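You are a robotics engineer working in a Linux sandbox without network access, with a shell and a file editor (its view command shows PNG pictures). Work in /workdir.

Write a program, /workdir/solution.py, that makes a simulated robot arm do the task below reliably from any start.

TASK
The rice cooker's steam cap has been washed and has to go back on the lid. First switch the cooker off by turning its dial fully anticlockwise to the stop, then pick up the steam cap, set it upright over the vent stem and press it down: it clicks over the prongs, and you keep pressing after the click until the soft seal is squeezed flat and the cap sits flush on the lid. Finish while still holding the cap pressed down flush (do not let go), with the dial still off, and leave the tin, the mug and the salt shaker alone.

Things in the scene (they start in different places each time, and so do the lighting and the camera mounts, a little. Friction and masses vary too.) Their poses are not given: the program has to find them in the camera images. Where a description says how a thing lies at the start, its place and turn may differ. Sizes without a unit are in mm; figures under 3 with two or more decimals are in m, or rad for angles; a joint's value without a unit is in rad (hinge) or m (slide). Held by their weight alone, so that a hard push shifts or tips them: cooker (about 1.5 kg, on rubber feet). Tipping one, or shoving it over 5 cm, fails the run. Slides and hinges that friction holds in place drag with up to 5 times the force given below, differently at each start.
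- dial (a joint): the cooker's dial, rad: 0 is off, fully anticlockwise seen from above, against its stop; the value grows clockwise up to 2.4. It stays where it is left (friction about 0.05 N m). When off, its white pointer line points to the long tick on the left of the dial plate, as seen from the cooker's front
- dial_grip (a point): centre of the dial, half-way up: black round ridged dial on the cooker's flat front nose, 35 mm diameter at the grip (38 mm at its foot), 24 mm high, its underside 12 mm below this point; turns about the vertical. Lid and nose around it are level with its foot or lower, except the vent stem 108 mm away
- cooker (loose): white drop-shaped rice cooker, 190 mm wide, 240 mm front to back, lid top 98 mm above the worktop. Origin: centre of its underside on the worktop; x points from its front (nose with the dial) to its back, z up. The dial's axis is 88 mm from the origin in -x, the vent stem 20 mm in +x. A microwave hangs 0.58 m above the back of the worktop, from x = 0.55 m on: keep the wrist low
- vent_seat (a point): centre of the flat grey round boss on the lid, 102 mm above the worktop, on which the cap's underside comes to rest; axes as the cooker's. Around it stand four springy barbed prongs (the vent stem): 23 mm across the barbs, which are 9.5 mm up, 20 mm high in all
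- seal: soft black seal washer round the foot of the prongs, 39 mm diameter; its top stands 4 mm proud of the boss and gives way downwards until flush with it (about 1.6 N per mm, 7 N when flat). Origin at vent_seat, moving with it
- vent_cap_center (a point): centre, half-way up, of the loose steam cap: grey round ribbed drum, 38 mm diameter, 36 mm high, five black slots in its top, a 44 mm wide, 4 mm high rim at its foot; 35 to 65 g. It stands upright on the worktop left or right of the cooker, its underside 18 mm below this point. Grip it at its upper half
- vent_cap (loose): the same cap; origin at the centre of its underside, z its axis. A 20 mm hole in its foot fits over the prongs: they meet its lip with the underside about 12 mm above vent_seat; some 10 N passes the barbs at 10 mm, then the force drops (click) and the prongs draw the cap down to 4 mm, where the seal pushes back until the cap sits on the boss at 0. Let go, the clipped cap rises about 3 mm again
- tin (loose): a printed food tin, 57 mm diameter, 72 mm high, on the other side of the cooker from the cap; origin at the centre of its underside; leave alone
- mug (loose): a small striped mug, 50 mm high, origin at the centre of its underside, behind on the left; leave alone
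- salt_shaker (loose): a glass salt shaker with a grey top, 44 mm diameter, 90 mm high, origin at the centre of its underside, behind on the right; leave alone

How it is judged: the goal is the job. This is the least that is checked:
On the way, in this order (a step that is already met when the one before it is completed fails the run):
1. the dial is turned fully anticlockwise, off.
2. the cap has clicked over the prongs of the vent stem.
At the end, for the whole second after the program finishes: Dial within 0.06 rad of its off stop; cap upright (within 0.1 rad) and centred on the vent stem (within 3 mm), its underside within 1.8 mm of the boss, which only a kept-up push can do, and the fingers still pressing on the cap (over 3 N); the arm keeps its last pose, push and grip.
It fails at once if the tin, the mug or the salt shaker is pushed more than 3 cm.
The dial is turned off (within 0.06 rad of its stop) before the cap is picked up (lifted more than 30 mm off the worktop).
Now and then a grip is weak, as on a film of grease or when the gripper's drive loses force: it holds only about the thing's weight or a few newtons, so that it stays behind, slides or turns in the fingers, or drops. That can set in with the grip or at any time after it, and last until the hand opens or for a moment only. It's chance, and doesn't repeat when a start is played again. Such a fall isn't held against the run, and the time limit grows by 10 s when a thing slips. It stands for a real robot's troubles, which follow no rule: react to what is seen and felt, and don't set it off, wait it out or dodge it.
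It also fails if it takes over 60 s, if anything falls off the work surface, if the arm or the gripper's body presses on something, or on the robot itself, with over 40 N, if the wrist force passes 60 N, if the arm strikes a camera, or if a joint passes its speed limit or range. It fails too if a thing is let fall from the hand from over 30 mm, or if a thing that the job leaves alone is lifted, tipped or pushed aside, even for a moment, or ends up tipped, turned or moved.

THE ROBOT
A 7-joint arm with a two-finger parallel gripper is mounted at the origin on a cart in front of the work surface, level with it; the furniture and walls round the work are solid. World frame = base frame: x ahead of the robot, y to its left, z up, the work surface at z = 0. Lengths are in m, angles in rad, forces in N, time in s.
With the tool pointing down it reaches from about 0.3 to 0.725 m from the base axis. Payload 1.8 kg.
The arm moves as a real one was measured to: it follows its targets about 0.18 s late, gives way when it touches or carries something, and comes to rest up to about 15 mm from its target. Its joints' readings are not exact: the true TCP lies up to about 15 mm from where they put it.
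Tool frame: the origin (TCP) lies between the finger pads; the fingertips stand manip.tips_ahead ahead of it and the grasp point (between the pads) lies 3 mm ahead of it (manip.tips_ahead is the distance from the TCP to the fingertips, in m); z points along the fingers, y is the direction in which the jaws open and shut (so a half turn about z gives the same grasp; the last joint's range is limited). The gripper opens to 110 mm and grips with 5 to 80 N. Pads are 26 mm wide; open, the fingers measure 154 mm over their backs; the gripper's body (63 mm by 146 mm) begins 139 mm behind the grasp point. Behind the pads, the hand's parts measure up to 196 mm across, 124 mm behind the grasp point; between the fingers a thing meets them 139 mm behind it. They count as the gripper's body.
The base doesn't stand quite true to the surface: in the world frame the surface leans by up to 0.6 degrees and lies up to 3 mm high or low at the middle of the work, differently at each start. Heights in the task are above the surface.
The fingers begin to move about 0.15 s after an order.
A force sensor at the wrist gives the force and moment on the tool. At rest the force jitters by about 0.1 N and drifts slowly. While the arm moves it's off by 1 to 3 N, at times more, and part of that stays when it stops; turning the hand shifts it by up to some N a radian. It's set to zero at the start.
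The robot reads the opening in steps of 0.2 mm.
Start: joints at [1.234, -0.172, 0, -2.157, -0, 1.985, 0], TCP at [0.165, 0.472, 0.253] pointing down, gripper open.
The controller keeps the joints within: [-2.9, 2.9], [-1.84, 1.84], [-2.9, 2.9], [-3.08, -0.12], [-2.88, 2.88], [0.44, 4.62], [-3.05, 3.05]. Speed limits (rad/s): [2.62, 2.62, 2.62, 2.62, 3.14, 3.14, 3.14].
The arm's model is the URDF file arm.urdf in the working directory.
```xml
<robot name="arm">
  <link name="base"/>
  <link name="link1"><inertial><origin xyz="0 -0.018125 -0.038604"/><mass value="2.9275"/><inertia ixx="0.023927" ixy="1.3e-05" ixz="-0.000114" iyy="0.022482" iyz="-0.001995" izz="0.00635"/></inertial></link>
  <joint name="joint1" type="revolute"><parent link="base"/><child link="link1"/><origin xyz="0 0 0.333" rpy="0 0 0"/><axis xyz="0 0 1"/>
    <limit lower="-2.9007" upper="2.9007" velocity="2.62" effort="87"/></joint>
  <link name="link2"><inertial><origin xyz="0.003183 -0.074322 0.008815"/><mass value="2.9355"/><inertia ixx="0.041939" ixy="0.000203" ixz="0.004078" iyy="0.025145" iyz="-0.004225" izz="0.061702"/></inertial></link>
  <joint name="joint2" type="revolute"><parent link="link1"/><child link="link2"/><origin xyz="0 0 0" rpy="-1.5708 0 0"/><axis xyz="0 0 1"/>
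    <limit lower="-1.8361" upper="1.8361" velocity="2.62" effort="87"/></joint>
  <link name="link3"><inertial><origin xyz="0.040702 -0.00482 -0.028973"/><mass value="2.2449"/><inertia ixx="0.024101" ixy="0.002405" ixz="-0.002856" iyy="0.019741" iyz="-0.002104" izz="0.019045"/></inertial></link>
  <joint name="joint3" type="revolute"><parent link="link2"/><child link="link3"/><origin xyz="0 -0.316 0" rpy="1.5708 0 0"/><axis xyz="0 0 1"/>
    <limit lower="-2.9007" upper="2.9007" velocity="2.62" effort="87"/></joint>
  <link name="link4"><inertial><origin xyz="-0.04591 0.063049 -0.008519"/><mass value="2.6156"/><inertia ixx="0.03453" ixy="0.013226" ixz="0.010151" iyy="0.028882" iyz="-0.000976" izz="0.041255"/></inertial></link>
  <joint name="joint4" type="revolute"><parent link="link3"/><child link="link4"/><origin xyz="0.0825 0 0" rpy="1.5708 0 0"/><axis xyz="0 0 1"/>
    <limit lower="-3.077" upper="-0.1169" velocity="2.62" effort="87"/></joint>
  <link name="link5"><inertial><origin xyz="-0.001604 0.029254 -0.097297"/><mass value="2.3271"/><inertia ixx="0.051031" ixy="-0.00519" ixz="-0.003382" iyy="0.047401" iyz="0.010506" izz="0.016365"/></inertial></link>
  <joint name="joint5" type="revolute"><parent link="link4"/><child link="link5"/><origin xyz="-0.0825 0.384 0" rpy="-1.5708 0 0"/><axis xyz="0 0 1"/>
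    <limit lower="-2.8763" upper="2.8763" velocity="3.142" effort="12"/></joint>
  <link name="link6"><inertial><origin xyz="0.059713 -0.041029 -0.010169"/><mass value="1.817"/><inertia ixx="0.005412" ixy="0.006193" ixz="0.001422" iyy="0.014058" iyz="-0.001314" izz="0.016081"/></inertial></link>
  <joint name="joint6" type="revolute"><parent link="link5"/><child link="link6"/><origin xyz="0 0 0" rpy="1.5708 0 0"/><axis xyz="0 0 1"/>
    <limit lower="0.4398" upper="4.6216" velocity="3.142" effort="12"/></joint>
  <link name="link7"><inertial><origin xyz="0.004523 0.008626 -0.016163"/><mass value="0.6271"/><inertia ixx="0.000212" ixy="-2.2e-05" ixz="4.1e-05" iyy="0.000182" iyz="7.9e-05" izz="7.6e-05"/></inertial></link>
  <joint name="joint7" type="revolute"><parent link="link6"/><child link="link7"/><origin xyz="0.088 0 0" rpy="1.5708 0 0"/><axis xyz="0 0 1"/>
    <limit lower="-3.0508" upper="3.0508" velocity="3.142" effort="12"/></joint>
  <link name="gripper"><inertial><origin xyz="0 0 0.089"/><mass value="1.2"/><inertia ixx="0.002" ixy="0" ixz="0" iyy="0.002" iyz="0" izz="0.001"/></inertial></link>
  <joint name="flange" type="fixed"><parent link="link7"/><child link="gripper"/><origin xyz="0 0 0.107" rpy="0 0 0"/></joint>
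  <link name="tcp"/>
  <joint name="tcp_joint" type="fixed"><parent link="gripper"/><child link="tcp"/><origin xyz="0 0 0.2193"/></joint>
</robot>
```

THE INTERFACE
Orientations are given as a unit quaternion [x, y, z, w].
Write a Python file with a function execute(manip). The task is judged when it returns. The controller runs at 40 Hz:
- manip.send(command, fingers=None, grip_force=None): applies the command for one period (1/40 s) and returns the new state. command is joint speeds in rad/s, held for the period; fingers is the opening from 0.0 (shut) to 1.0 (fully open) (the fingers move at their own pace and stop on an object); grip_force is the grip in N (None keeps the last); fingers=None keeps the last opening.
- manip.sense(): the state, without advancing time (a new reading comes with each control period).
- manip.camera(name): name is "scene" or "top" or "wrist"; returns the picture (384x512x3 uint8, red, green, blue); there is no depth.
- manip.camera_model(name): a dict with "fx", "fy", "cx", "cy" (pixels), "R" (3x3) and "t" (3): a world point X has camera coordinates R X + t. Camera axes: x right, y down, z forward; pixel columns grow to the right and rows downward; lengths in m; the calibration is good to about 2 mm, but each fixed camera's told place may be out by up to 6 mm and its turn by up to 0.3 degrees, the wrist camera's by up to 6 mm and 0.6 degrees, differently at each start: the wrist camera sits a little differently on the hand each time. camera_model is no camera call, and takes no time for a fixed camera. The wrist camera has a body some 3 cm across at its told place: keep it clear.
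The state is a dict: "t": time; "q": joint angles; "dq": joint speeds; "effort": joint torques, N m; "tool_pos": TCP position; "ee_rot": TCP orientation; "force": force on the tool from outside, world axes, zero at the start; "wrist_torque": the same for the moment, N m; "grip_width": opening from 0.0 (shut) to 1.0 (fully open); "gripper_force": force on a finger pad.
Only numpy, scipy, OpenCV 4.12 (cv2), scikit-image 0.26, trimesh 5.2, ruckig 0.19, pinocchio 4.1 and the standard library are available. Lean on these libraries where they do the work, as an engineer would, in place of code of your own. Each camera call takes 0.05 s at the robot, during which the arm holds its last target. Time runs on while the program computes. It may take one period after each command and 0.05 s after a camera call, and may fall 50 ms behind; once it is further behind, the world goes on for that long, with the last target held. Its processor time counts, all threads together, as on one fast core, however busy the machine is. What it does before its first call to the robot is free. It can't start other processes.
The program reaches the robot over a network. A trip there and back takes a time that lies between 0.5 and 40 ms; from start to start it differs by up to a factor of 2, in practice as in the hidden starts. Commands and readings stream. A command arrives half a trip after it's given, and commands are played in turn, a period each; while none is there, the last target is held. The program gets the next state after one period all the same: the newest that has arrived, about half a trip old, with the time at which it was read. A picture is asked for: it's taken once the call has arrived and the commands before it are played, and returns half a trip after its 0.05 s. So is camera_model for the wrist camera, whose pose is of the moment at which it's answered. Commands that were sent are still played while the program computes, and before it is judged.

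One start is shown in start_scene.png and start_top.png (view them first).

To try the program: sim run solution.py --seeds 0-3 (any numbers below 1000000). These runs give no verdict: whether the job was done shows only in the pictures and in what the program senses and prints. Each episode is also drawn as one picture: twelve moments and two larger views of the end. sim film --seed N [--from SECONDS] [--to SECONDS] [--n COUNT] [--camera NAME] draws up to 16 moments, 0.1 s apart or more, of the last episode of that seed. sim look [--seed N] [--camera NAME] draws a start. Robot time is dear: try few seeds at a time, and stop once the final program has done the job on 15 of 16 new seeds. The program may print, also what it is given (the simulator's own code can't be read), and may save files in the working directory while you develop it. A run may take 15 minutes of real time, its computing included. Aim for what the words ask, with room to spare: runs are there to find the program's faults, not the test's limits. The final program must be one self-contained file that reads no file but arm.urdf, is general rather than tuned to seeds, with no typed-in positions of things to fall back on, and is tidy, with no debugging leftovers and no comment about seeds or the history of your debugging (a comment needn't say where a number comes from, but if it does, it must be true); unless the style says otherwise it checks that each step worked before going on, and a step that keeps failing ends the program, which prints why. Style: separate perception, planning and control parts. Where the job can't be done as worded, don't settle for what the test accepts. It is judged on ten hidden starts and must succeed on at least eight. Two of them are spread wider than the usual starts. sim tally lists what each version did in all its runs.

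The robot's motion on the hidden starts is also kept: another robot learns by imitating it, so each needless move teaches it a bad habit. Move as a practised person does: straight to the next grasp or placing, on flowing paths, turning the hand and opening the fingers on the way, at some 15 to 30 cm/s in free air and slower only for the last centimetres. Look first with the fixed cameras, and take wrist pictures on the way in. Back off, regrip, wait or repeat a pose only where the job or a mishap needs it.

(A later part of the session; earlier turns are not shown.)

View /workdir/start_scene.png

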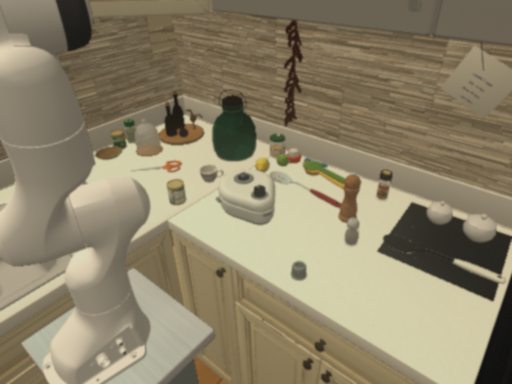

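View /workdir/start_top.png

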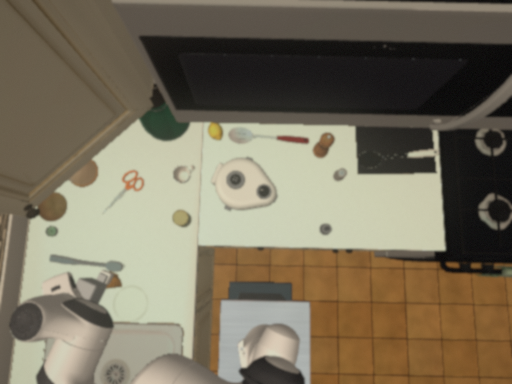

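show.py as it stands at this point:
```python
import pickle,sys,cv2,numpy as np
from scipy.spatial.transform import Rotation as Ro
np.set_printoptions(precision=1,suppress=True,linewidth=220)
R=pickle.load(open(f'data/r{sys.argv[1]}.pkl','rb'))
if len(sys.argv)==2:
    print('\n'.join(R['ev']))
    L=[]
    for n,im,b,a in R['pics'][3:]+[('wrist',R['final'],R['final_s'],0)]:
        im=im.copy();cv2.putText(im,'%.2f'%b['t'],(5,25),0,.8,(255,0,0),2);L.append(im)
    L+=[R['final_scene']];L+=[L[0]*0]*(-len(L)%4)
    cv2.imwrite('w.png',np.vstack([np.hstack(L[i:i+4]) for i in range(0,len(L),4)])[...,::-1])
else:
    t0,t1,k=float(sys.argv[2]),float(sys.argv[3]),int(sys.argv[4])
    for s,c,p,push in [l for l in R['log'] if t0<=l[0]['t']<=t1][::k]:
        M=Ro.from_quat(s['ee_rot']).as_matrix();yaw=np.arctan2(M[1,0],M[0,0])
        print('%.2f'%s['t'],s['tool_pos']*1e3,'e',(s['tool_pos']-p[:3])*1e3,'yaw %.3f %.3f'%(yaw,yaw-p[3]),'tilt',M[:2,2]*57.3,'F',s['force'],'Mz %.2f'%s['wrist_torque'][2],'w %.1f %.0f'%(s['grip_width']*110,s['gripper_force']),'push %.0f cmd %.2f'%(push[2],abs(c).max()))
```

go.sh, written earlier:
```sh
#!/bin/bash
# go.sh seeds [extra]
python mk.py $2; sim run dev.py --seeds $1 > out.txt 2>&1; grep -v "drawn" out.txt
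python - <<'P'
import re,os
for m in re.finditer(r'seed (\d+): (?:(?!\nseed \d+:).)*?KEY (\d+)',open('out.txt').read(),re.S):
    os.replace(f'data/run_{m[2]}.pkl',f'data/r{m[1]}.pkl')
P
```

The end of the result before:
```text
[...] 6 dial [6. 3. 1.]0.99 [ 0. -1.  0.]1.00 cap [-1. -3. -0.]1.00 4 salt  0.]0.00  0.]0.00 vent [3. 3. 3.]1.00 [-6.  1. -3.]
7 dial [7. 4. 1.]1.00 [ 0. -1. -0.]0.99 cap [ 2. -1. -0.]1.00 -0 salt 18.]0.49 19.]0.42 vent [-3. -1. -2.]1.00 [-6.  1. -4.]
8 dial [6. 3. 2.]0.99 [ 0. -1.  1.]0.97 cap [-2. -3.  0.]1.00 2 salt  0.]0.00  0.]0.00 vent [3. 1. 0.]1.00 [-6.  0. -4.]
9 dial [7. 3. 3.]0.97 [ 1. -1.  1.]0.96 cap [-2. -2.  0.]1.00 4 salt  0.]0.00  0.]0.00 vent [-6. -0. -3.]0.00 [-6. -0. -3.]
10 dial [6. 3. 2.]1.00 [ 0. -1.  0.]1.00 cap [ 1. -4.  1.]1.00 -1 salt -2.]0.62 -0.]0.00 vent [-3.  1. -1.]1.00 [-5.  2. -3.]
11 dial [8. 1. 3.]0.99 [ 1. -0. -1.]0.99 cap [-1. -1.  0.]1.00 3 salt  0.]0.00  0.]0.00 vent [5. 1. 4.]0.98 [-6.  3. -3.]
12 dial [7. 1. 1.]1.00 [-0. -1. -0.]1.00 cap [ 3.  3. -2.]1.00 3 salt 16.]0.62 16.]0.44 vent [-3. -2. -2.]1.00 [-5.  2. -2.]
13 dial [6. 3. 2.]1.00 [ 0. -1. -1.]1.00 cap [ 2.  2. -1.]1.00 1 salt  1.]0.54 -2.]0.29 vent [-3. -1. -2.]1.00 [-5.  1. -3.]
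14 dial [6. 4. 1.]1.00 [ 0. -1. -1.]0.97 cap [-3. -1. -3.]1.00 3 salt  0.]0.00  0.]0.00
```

```bash
cd /workdir; cat > x_bl.py <<'E'

_l=Job.lower_onto_stem
def low(self):
    arm=self.arm;arm.run(arm.clock+.3)
    def pr():
        self.look_at_vent(0);print('h %.1f'%((arm.position[Z]-self.placing_pose(self.vent)[Z])*1e3),arm.position*1e3,self.vent*1e3)
    pr()
    for dz in(.012,-.005,-.005,-.005,-.005):
        arm.run(arm.move([Z],arm.path.goal[Z]+dz,speed=.035).end+.1);pr()
    self.rest_force=arm.force;_l(self)
Job.lower_onto_stem=low
E
./go.sh 14-15 x_bl.py;  python show.py 14 | grep -E "held|axial|RAISED" | tail -3
```

```text
seed 14: ran (23.72 s)
  peaks (forces smoothed over 0.04 s; joint_speed as a share of its limit): {'wrist_N': 18.12, 'joint_speed': 0.5}
  printed:
    Recovering: the cap is slipping in the fingers.
    h 31.3 [611.3  76.9 171.3] [611.2  69.7 108.5]
    h 41.3 [613.8  77.3 181.5] [611.3  69.3 108.7]
    h 41.3 [613.8  76.2 181.6] [611.3  69.3 108.8]
    h 34.4 [612.7  75.  174.8] [611.2  69.6 108.8]
    h 28.8 [613.6  73.9 169.2] [611.2  69.8 108.9]
    h 23.9 [613.4  73.4 164. ] [611.1  69.9 108.6]
    Done: dial off, cap seated and held down with 18 N.
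    DONE
    KEY 45537 t 22.2 force [-2.2 -0.3 18. ]
seed 15: ran (27.83 s)
  peaks (forces smoothed over 0.04 s; joint_speed as a share of its limit): {'wrist_N': 21.61, 'joint_speed': 0.5}
  printed:
    Recovering: the cap is slipping in the fingers.
    Recovering: the cap is slipping in the fingers.
    h 28.0 [590.3 -24.  169.3] [596.5 -27.6 106. ]
    h 37.3 [592.9 -24.1 178.7] [596.5 -28.1 106.1]
    h 37.1 [592.8 -24.1 178.7] [596.5 -28.1 106.5]
    h 31.2 [591.5 -24.  172.4] [596.5 -27.8 105.9]
    h 25.6 [592.2 -24.  166.6] [596.4 -27.6 105.7]
    h 20.6 [592.  -24.  161.6] [596.5 -27.4 105.8]
    Done: dial off, cap seated and held down with 18 N.
    DONE
    KEY 53912 t 26.3 force [-0.7  1.6 21.7]
2 run
20.06-20.06 axial_slide 0.001
20.06-20.06 axial_slide 0.001
22.22-22.22 axial_slide 0.001
```

```bash
cd /workdir; python show.py 14 | sed -n 20,60p | grep -v axial; python show.py 15 | sed -n 20,80p | grep -v axial;  python show.py 15 8.4 13 4
```

View /workdir/w.png

```text
0.00-5.91 switch_off None
5.91-5.91 choose_grasp_yaw 1.026
8.13-8.13 fit_body [396.1 399.7   7.8] ax [-0.   0.  57.3] 1.000
8.13-8.13 look_at_cap [396.1 399.7   7.8]
5.91-8.50 reach_cap [396.1 399.7   7.8]
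8.50-8.50 fit_body [396.7 403.4   9.9] ax [-0.   0.  57.3] 1.000
8.50-8.50 look_at_cap [396.7 403.4   9.9]
8.50-9.54 grasp True
5.91-9.54 pick_cap None held [ 0.9  0.  28.2] ax [ -0.2  -0.1 -57.3]
9.94-9.94 fit_body [398.1 403.2  18.5] ax [-0.8  1.1 57.3] 1.000
9.94-9.94 fit_body [397.8 402.7  14.6] ax [-2.5 -1.5 57.2] 1.000
9.94-9.94 measure_held_cap None held [-0.3  0.6 36.7] ax [ -2.5  -1.4 -57.2]
9.54-9.94 carry_cap RAISED Mishap('the cap is slipping in the fingers')
11.63-11.88 release None
9.94-11.88 set_down None
11.88-11.93 release None
11.93-11.93 see_cap [398.  407.9   7.7] ax [ 0.   0.  57.3]
11.93-11.93 find_cap [398.  407.9   7.7] ax [ 0.   0.  57.3]
9.94-11.93 recover_cap [398.  407.9   7.7]
11.93-11.93 choose_grasp_yaw 1.025
11.93-12.68 reach_cap [398.  407.9   7.7]
12.68-12.68 fit_body [398.2 406.1   4.8] ax [-0.   0.  57.3] 0.986
12.68-12.68 look_at_cap [398.2 406.1   4.8]
12.68-13.77 grasp True
11.93-13.77 pick_cap None held [ 1.2  0.  28.2] ax [ -0.2   0.4 -57.3]
14.17-14.17 fit_body [400.6 405.9  18.7] ax [-0.9  1.1 57.3] 1.000
14.17-14.17 fit_body [400.4 405.4  15.2] ax [-2.6 -1.1 57.2] 1.000
14.17-14.17 measure_held_cap None held [ 0.9  0.5 31.6] ax [ -2.3  -1.2 -57.2]
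15.73-15.73 fit_body [613.7  72.6 108.3] ax [-0.   0.  57.3] 1.000
15.73-15.73 look_at_vent True
13.77-16.25 carry_cap None
16.55-16.55 fit_body [611.2  69.7 108.5] ax [-0.   0.  57.3] 1.000
16.55-16.55 look_at_vent True
17.39-17.39 fit_body [611.3  69.3 108.7] ax [-0.   0.  57.3] 1.000
17.39-17.39 look_at_vent True
18.06-18.06 fit_body [611.3  69.3 108.8] ax [-0.   0.  57.3] 1.000
18.06-18.06 look_at_vent True
8.54-8.54 fit_body [413.9 329.9   8.1] ax [-0.  -0.  57.3] 0.792
8.54-8.54 look_at_cap None
8.54-9.66 fly_to None
6.39-9.66 reach_cap [409.7 319.    3.4]
9.66-9.66 fit_body [418.1 327.6  12. ] ax [-0.   0.  57.3] 1.000
9.66-9.66 look_at_cap [418.1 327.6  12. ]
9.66-11.70 grasp True
6.39-11.70 pick_cap None held [-0.5  0.  29.6] ax [ -0.   -0.  -57.3]
12.10-12.10 fit_body [418.4 327.4  19. ] ax [ 0.1  1.2 57.3] 1.000
12.10-12.10 fit_body [417.9 327.1  15.5] ax [-1.3 -0.9 57.3] 1.000
12.10-12.10 measure_held_cap None held [-0.7  0.3 37.5] ax [ -1.4  -0.4 -57.3]
11.70-12.10 carry_cap RAISED Mishap('the cap is slipping in the fingers')
13.49-13.74 release None
12.10-13.74 set_down None
13.74-13.79 release None
13.79-13.79 see_cap [417.7 327.1   3.4] ax [ 0.   0.  57.3]
13.79-13.79 find_cap [417.7 327.1   3.4] ax [ 0.   0.  57.3]
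12.10-13.79 recover_cap [417.7 327.1   3.4]
13.79-13.79 choose_grasp_yaw 0.764
13.79-14.52 reach_cap [417.7 327.1   3.4]
14.52-14.52 fit_body [419.  327.5   7.5] ax [-0.   0.  57.3] 1.000
14.52-14.52 look_at_cap [419.  327.5   7.5]
14.52-15.53 grasp True
13.79-15.53 pick_cap None held [-0.2  0.  27.8] ax [ -0.2  -0.  -57.3]
15.93-15.93 fit_body [419.7 328.6  10. ] ax [ 1.   1.2 57.3] 1.000
15.93-15.93 fit_body [419.4 328.5   7.7] ax [ 0.1 -0.5 57.3] 1.000
15.93-15.93 measure_held_cap None held [-0.1  0.2 42. ] ax [ -0.1   0.5 -57.3]
15.53-15.93 carry_cap RAISED Mishap('the cap is slipping in the fingers')
16.05-16.40 release None
15.93-16.40 set_down None
16.40-16.45 release None
16.45-16.45 see_cap [418.9 327.7   3.4] ax [ 0.   0.  57.3]
16.45-16.45 find_cap [418.9 327.7   3.4] ax [ 0.   0.  57.3]
15.93-16.45 recover_cap [418.9 327.7   3.4]
16.45-16.45 choose_grasp_yaw 0.664
16.45-17.02 reach_cap [418.9 327.7   3.4]
17.02-17.02 fit_body [419.5 327.7   6.9] ax [-0.   0.  57.3] 1.000
17.02-17.02 look_at_cap [419.5 327.7   6.9]
17.02-18.06 grasp True
16.45-18.06 pick_cap None held [-1.4  0.  28.6] ax [ -0.1   0.  -57.3]
18.46-18.46 fit_body [420.3 327.9  19.6] ax [-0.3 -0.  57.3] 1.000
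18.46-18.46 fit_body [420.2 327.8  18.5] ax [-1.  -0.6 57.3] 1.000
18.46-18.46 measure_held_cap None held [-1.5  0.2 30.7] ax [ -1.   -0.2 -57.3]
19.93-19.93 fit_body [560.8  37.4 127.5] ax [-0.9 -0.2 57.3] 0.973
19.93-19.93 fit_body [560.6  37.4 126.4] ax [-1.4 -0.8 57.3] 1.000
19.93-19.93 measure_held_cap None held [-1.5  0.1 35.2] ax [ -1.6  -0.2 -57.3]
19.93-19.93 fit_body [602.5 -31.6 104.8] ax [-0.   0.  57.3] 0.341
19.93-19.93 look_at_vent False
18.06-20.35 carry_cap None
20.68-20.68 fit_body [596.5 -27.6 106. ] ax [ 0.   0.  57.3] 1.000
20.68-20.68 look_at_vent True
21.52-21.52 fit_body [596.5 -28.1 106.1] ax [-0.   0.  57.3] 1.000
21.52-21.52 look_at_vent True
22.18-22.18 fit_body [596.5 -28.1 106.5] ax [-0.   0.  57.3] 1.000
22.18-22.18 look_at_vent True
22.85-22.85 fit_body [596.5 -27.8 105.9] ax [-0.   0.  57.3] 1.000
8.42 [436.6 234.3 147. ] e [1.6 0.1 0.2] yaw 0.875 -0.001 tilt [0.2 0.1] F [-0.6 -0.4  1.5] Mz -0.01 w 65.9 0 push 0 cmd 0.47
8.52 [427.9 261.9 127.4] e [ 1.4 -0.6 -0.6] yaw 0.875 -0.000 tilt [0.2 0.1] F [0.3 0.  0.8] Mz -0.00 w 65.9 0 push 0 cmd 0.27
8.68 [415.3 297.1  96.1] e [  2.8 -12.1   7.4] yaw 0.877 0.001 tilt [0.1 0.1] F [-1.   1.6 -1.2] Mz 0.01 w 65.9 0 push 0 cmd 0.38
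8.78 [411.  306.3  85.6] e [-1.6 -2.9 -3.1] yaw 0.881 0.005 tilt [-0.1 -0.1] F [-0.4  1.3 -2. ] Mz 0.00 w 65.9 0 push 0 cmd 0.40
8.88 [410.5 308.1  86. ] e [-2.  -1.2 -4.5] yaw 0.883 0.008 tilt [-0.1 -0.1] F [-0.4  0.1 -1.4] Mz 0.00 w 65.9 0 push 0 cmd 0.50
8.98 [413.8 308.6  97.6] e [ 1.2 -0.7 -0.2] yaw 0.880 0.005 tilt [0.2 0.2] F [ 0.3 -0.  -1.5] Mz -0.01 w 65.9 0 push 0 cmd 0.45
9.08 [415.1 308.4 116.3] e [ 2.5 -0.9  4. ] yaw 0.879 0.003 tilt [0.3 0.2] F [ 1.   0.  -0.1] Mz -0.00 w 65.9 0 push 0 cmd 0.36
9.18 [414.1 307.6 135.2] e [ 1.5 -1.6  4.9] yaw 0.879 0.003 tilt [0.2 0.2] F [ 0.3 -0.2  1.3] Mz -0.01 w 65.9 0 push 0 cmd 0.22
9.28 [412.9 306.8 150.1] e [ 0.4 -2.5  2.2] yaw 0.879 0.003 tilt [0.1 0.1] F [-0.  -0.1  1.4] Mz -0.01 w 65.9 0 push 0 cmd 0.14
9.38 [412.9 306.9 159.6] e [ 0.3 -2.4 -1.6] yaw 0.879 0.003 tilt [0. 0.] F [-0.4 -0.1  1.2] Mz 0.00 w 65.9 0 push 0 cmd 0.19
9.48 [413.2 309.1 164.1] e [ 1.  -1.6 -3.1] yaw 0.876 0.001 tilt [0. 0.] F [ 0.4 -0.5  0.3] Mz 0.00 w 65.9 0 push 0 cmd 0.10
9.58 [412.3 313.7 167. ] e [ 1.3 -1.  -1.4] yaw 0.874 -0.002 tilt [0.2 0.1] F [-0.4 -0.3  0.1] Mz -0.00 w 65.9 0 push 0 cmd 0.10
9.75 [411.7 318.9 169.8] e [ 2.  -0.1  1.4] yaw 0.876 0.000 tilt [0.4 0.3] F [-0.3 -0.1  0.5] Mz -0.01 w 65.9 0 push 0 cmd 0.20
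9.85 [411.6 318.9 169.8] e [ 1.9 -0.1  1.4] yaw 0.876 0.001 tilt [0.4 0.3] F [ 0.  -0.   0.1] Mz -0.01 w 65.9 0 push 0 cmd 0.47
9.95 [411.5 318.9 169.6] e [ 1.5 -0.4  1.2] yaw 0.876 0.001 tilt [0.3 0.3] F [-0.5 -0.5  0.3] Mz -0.00 w 65.9 0 push 0 cmd 0.20
10.05 [412.9 320.6 169.2] e [ 0.5 -1.2  0.8] yaw 0.877 0.002 tilt [0.2 0.1] F [ 0.2 -0.2  0.4] Mz 0.00 w 65.9 0 push 0 cmd 0.07
10.15 [415.8 323.7 169.1] e [-0.2 -1.8  0.7] yaw 0.878 0.003 tilt [0.1 0.1] F [-0.  -0.1  0.5] Mz -0.01 w 65.9 0 push 0 cmd 0.51
10.25 [417.7 325.7 168.4] e [-0.2 -1.8  0.4] yaw 0.879 0.003 tilt [0.1 0. ] F [0.4 0.3 1.6] Mz 0.01 w 65.9 0 push 0 cmd 0.34
10.35 [417.9 326.  164.4] e [-0.2 -1.6 -0. ] yaw 0.879 0.004 tilt [-0.1 -0.1] F [-0.3 -0.1  1.1] Mz -0.00 w 65.9 0 push 0 cmd 0.34
10.45 [419.3 327.3 155.9] e [ 1.3 -0.4  0.6] yaw 0.879 0.004 tilt [-0.1 -0.1] F [ 0.2 -0.4  1. ] Mz -0.00 w 65.9 0 push 0 cmd 0.31
10.55 [420.7 328.4 144.5] e [2.6 0.8 1. ] yaw 0.880 0.004 tilt [0. 0.] F [-0.   0.6  0.9] Mz -0.00 w 65.9 0 push 0 cmd 0.29
10.65 [420.6 328.3 131.9] e [2.5 0.7 0.4] yaw 0.880 0.004 tilt [0. 0.] F [-0.3  0.4  0.1] Mz 0.00 w 65.9 0 push 0 cmd 0.28
10.75 [419.6 327.7 119.2] e [ 1.6  0.1 -0.2] yaw 0.880 0.004 tilt [-0. -0.] F [-0.  -0.1  0.1] Mz 0.00 w 65.9 0 push 0 cmd 0.29
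10.85 [419.1 327.5 107.3] e [ 1.  -0.2 -0.1] yaw 0.879 0.004 tilt [-0. -0.] F [0.1 0.  0.5] Mz -0.00 w 65.9 0 push 0 cmd 0.29
10.95 [419.1 327.7  96. ] e [1.  0.1 0.6] yaw 0.879 0.003 tilt [0. 0.] F [ 0.1 -0.1  0.6] Mz -0.00 w 65.9 0 push 0 cmd 0.29
11.05 [419.2 328.   84.5] e [1.1 0.4 1.1] yaw 0.878 0.003 tilt [0.1 0.1] F [0.1 0.5 0.1] Mz 0.01 w 65.9 0 push 0 cmd 0.29
11.15 [419.1 328.   72.4] e [1.  0.4 1. ] yaw 0.878 0.002 tilt [0.1 0. ] F [-0.1  0.3  0.9] Mz -0.01 w 65.9 0 push 0 cmd 0.26
11.25 [418.9 327.8  59.9] e [0.8 0.2 0.5] yaw 0.877 0.002 tilt [0. 0.] F [0.1 0.6 0.5] Mz -0.01 w 65.9 0 push 0 cmd 0.07
11.35 [418.7 327.7  48.8] e [0.7 0.1 0.4] yaw 0.877 0.002 tilt [0. 0.] F [ 0.  -0.2 -0.8] Mz -0.02 w 65.9 0 push 0 cmd 0.04
11.45 [418.7 327.8  42.7] e [0.7 0.2 1.1] yaw 0.877 0.001 tilt [-0.  0.] F [ 0.1 -0.4 -0.6] Mz -0.01 w 65.9 0 push 0 cmd 0.09
11.55 [418.6 327.9  41.5] e [0.6 0.2 1.5] yaw 0.877 0.001 tilt [-0. -0.] F [0.  0.  0.3] Mz 0.01 w 65.9 0 push 0 cmd 0.02
11.65 [418.6 327.9  41.5] e [0.5 0.3 1.6] yaw 0.877 0.001 tilt [-0. -0.] F [0.1 0.1 0.6] Mz -0.00 w 46.2 0 push 0 cmd 0.01
11.75 [418.5 328.   41.5] e [0.4 0.4 1.5] yaw 0.877 0.001 tilt [-0. -0.] F [0.2 0.1 0.3] Mz -0.01 w 33.7 45 push 0 cmd 0.07
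11.85 [418.5 328.   41.5] e [0.4 0.4 1.5] yaw 0.876 0.001 tilt [-0. -0.] F [ 0.1 -0.1  0.2] Mz 0.01 w 33.7 45 push 0 cmd 0.28
11.95 [418.6 328.1  41.8] e [0.5 0.5 0.8] yaw 0.876 0.001 tilt [-0.  0.] F [ 0.1 -0.2 -0.7] Mz -0.00 w 33.7 45 push 0 cmd 0.49
12.05 [418.7 328.2  45.8] e [ 0.7  0.6 -0.8] yaw 0.876 0.001 tilt [0.1 0.1] F [ 0.1  0.  -1.8] Mz -0.00 w 33.7 45 push 0 cmd 0.62
12.22 [416.7 326.7  71. ] e [ -1.3  -1.  -22.6] yaw 0.876 0.001 tilt [-0.1 -0. ] F [-0.1 -0.7  0.3] Mz 0.00 w 33.7 45 push 0 cmd 0.21
12.32 [416.8 326.7  90.6] e [-1.3 -0.9 -3. ] yaw 0.876 0.000 tilt [0.2 0.1] F [-0.8 -0.3  2.2] Mz -0.01 w 33.7 45 push 0 cmd 0.49
12.42 [418.4 328.  100.1] e [0.3 0.3 7.5] yaw 0.876 -0.000 tilt [0.6 0.5] F [0.6 0.2 3.9] Mz -0.01 w 33.7 45 push 0 cmd 0.29
12.52 [417.3 327.3  93.7] e [-0.7 -0.5  6.5] yaw 0.875 -0.001 tilt [0.3 0.2] F [-0.  -0.6  1.4] Mz 0.00 w 33.7 45 push 0 cmd 0.26
12.62 [416.8 327.1  78.5] e [-1.3 -0.9  0.6] yaw 0.875 -0.001 tilt [-0.1 -0.1] F [-0.2 -0.2 -0.6] Mz -0.01 w 33.7 45 push 0 cmd 0.14
12.72 [418.1 328.2  64.3] e [-0.1  0.  -4. ] yaw 0.875 -0.001 tilt [-0.1 -0.1] F [ 0.6  0.3 -1.9] Mz -0.01 w 33.7 45 push 0 cmd 0.07
12.82 [419.2 329.1  58.2] e [ 0.9  0.8 -4.4] yaw 0.875 -0.001 tilt [-0.1 -0. ] F [ 0.5  0.2 -1.7] Mz -0.01 w 33.7 45 push 0 cmd 0.10
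12.92 [419.4 329.3  58. ] e [ 1.1  0.9 -2.2] yaw 0.875 -0.001 tilt [-0. -0.] F [ 0.1 -0.2 -0.5] Mz -0.00 w 33.7 45 push 0 cmd 0.10
```

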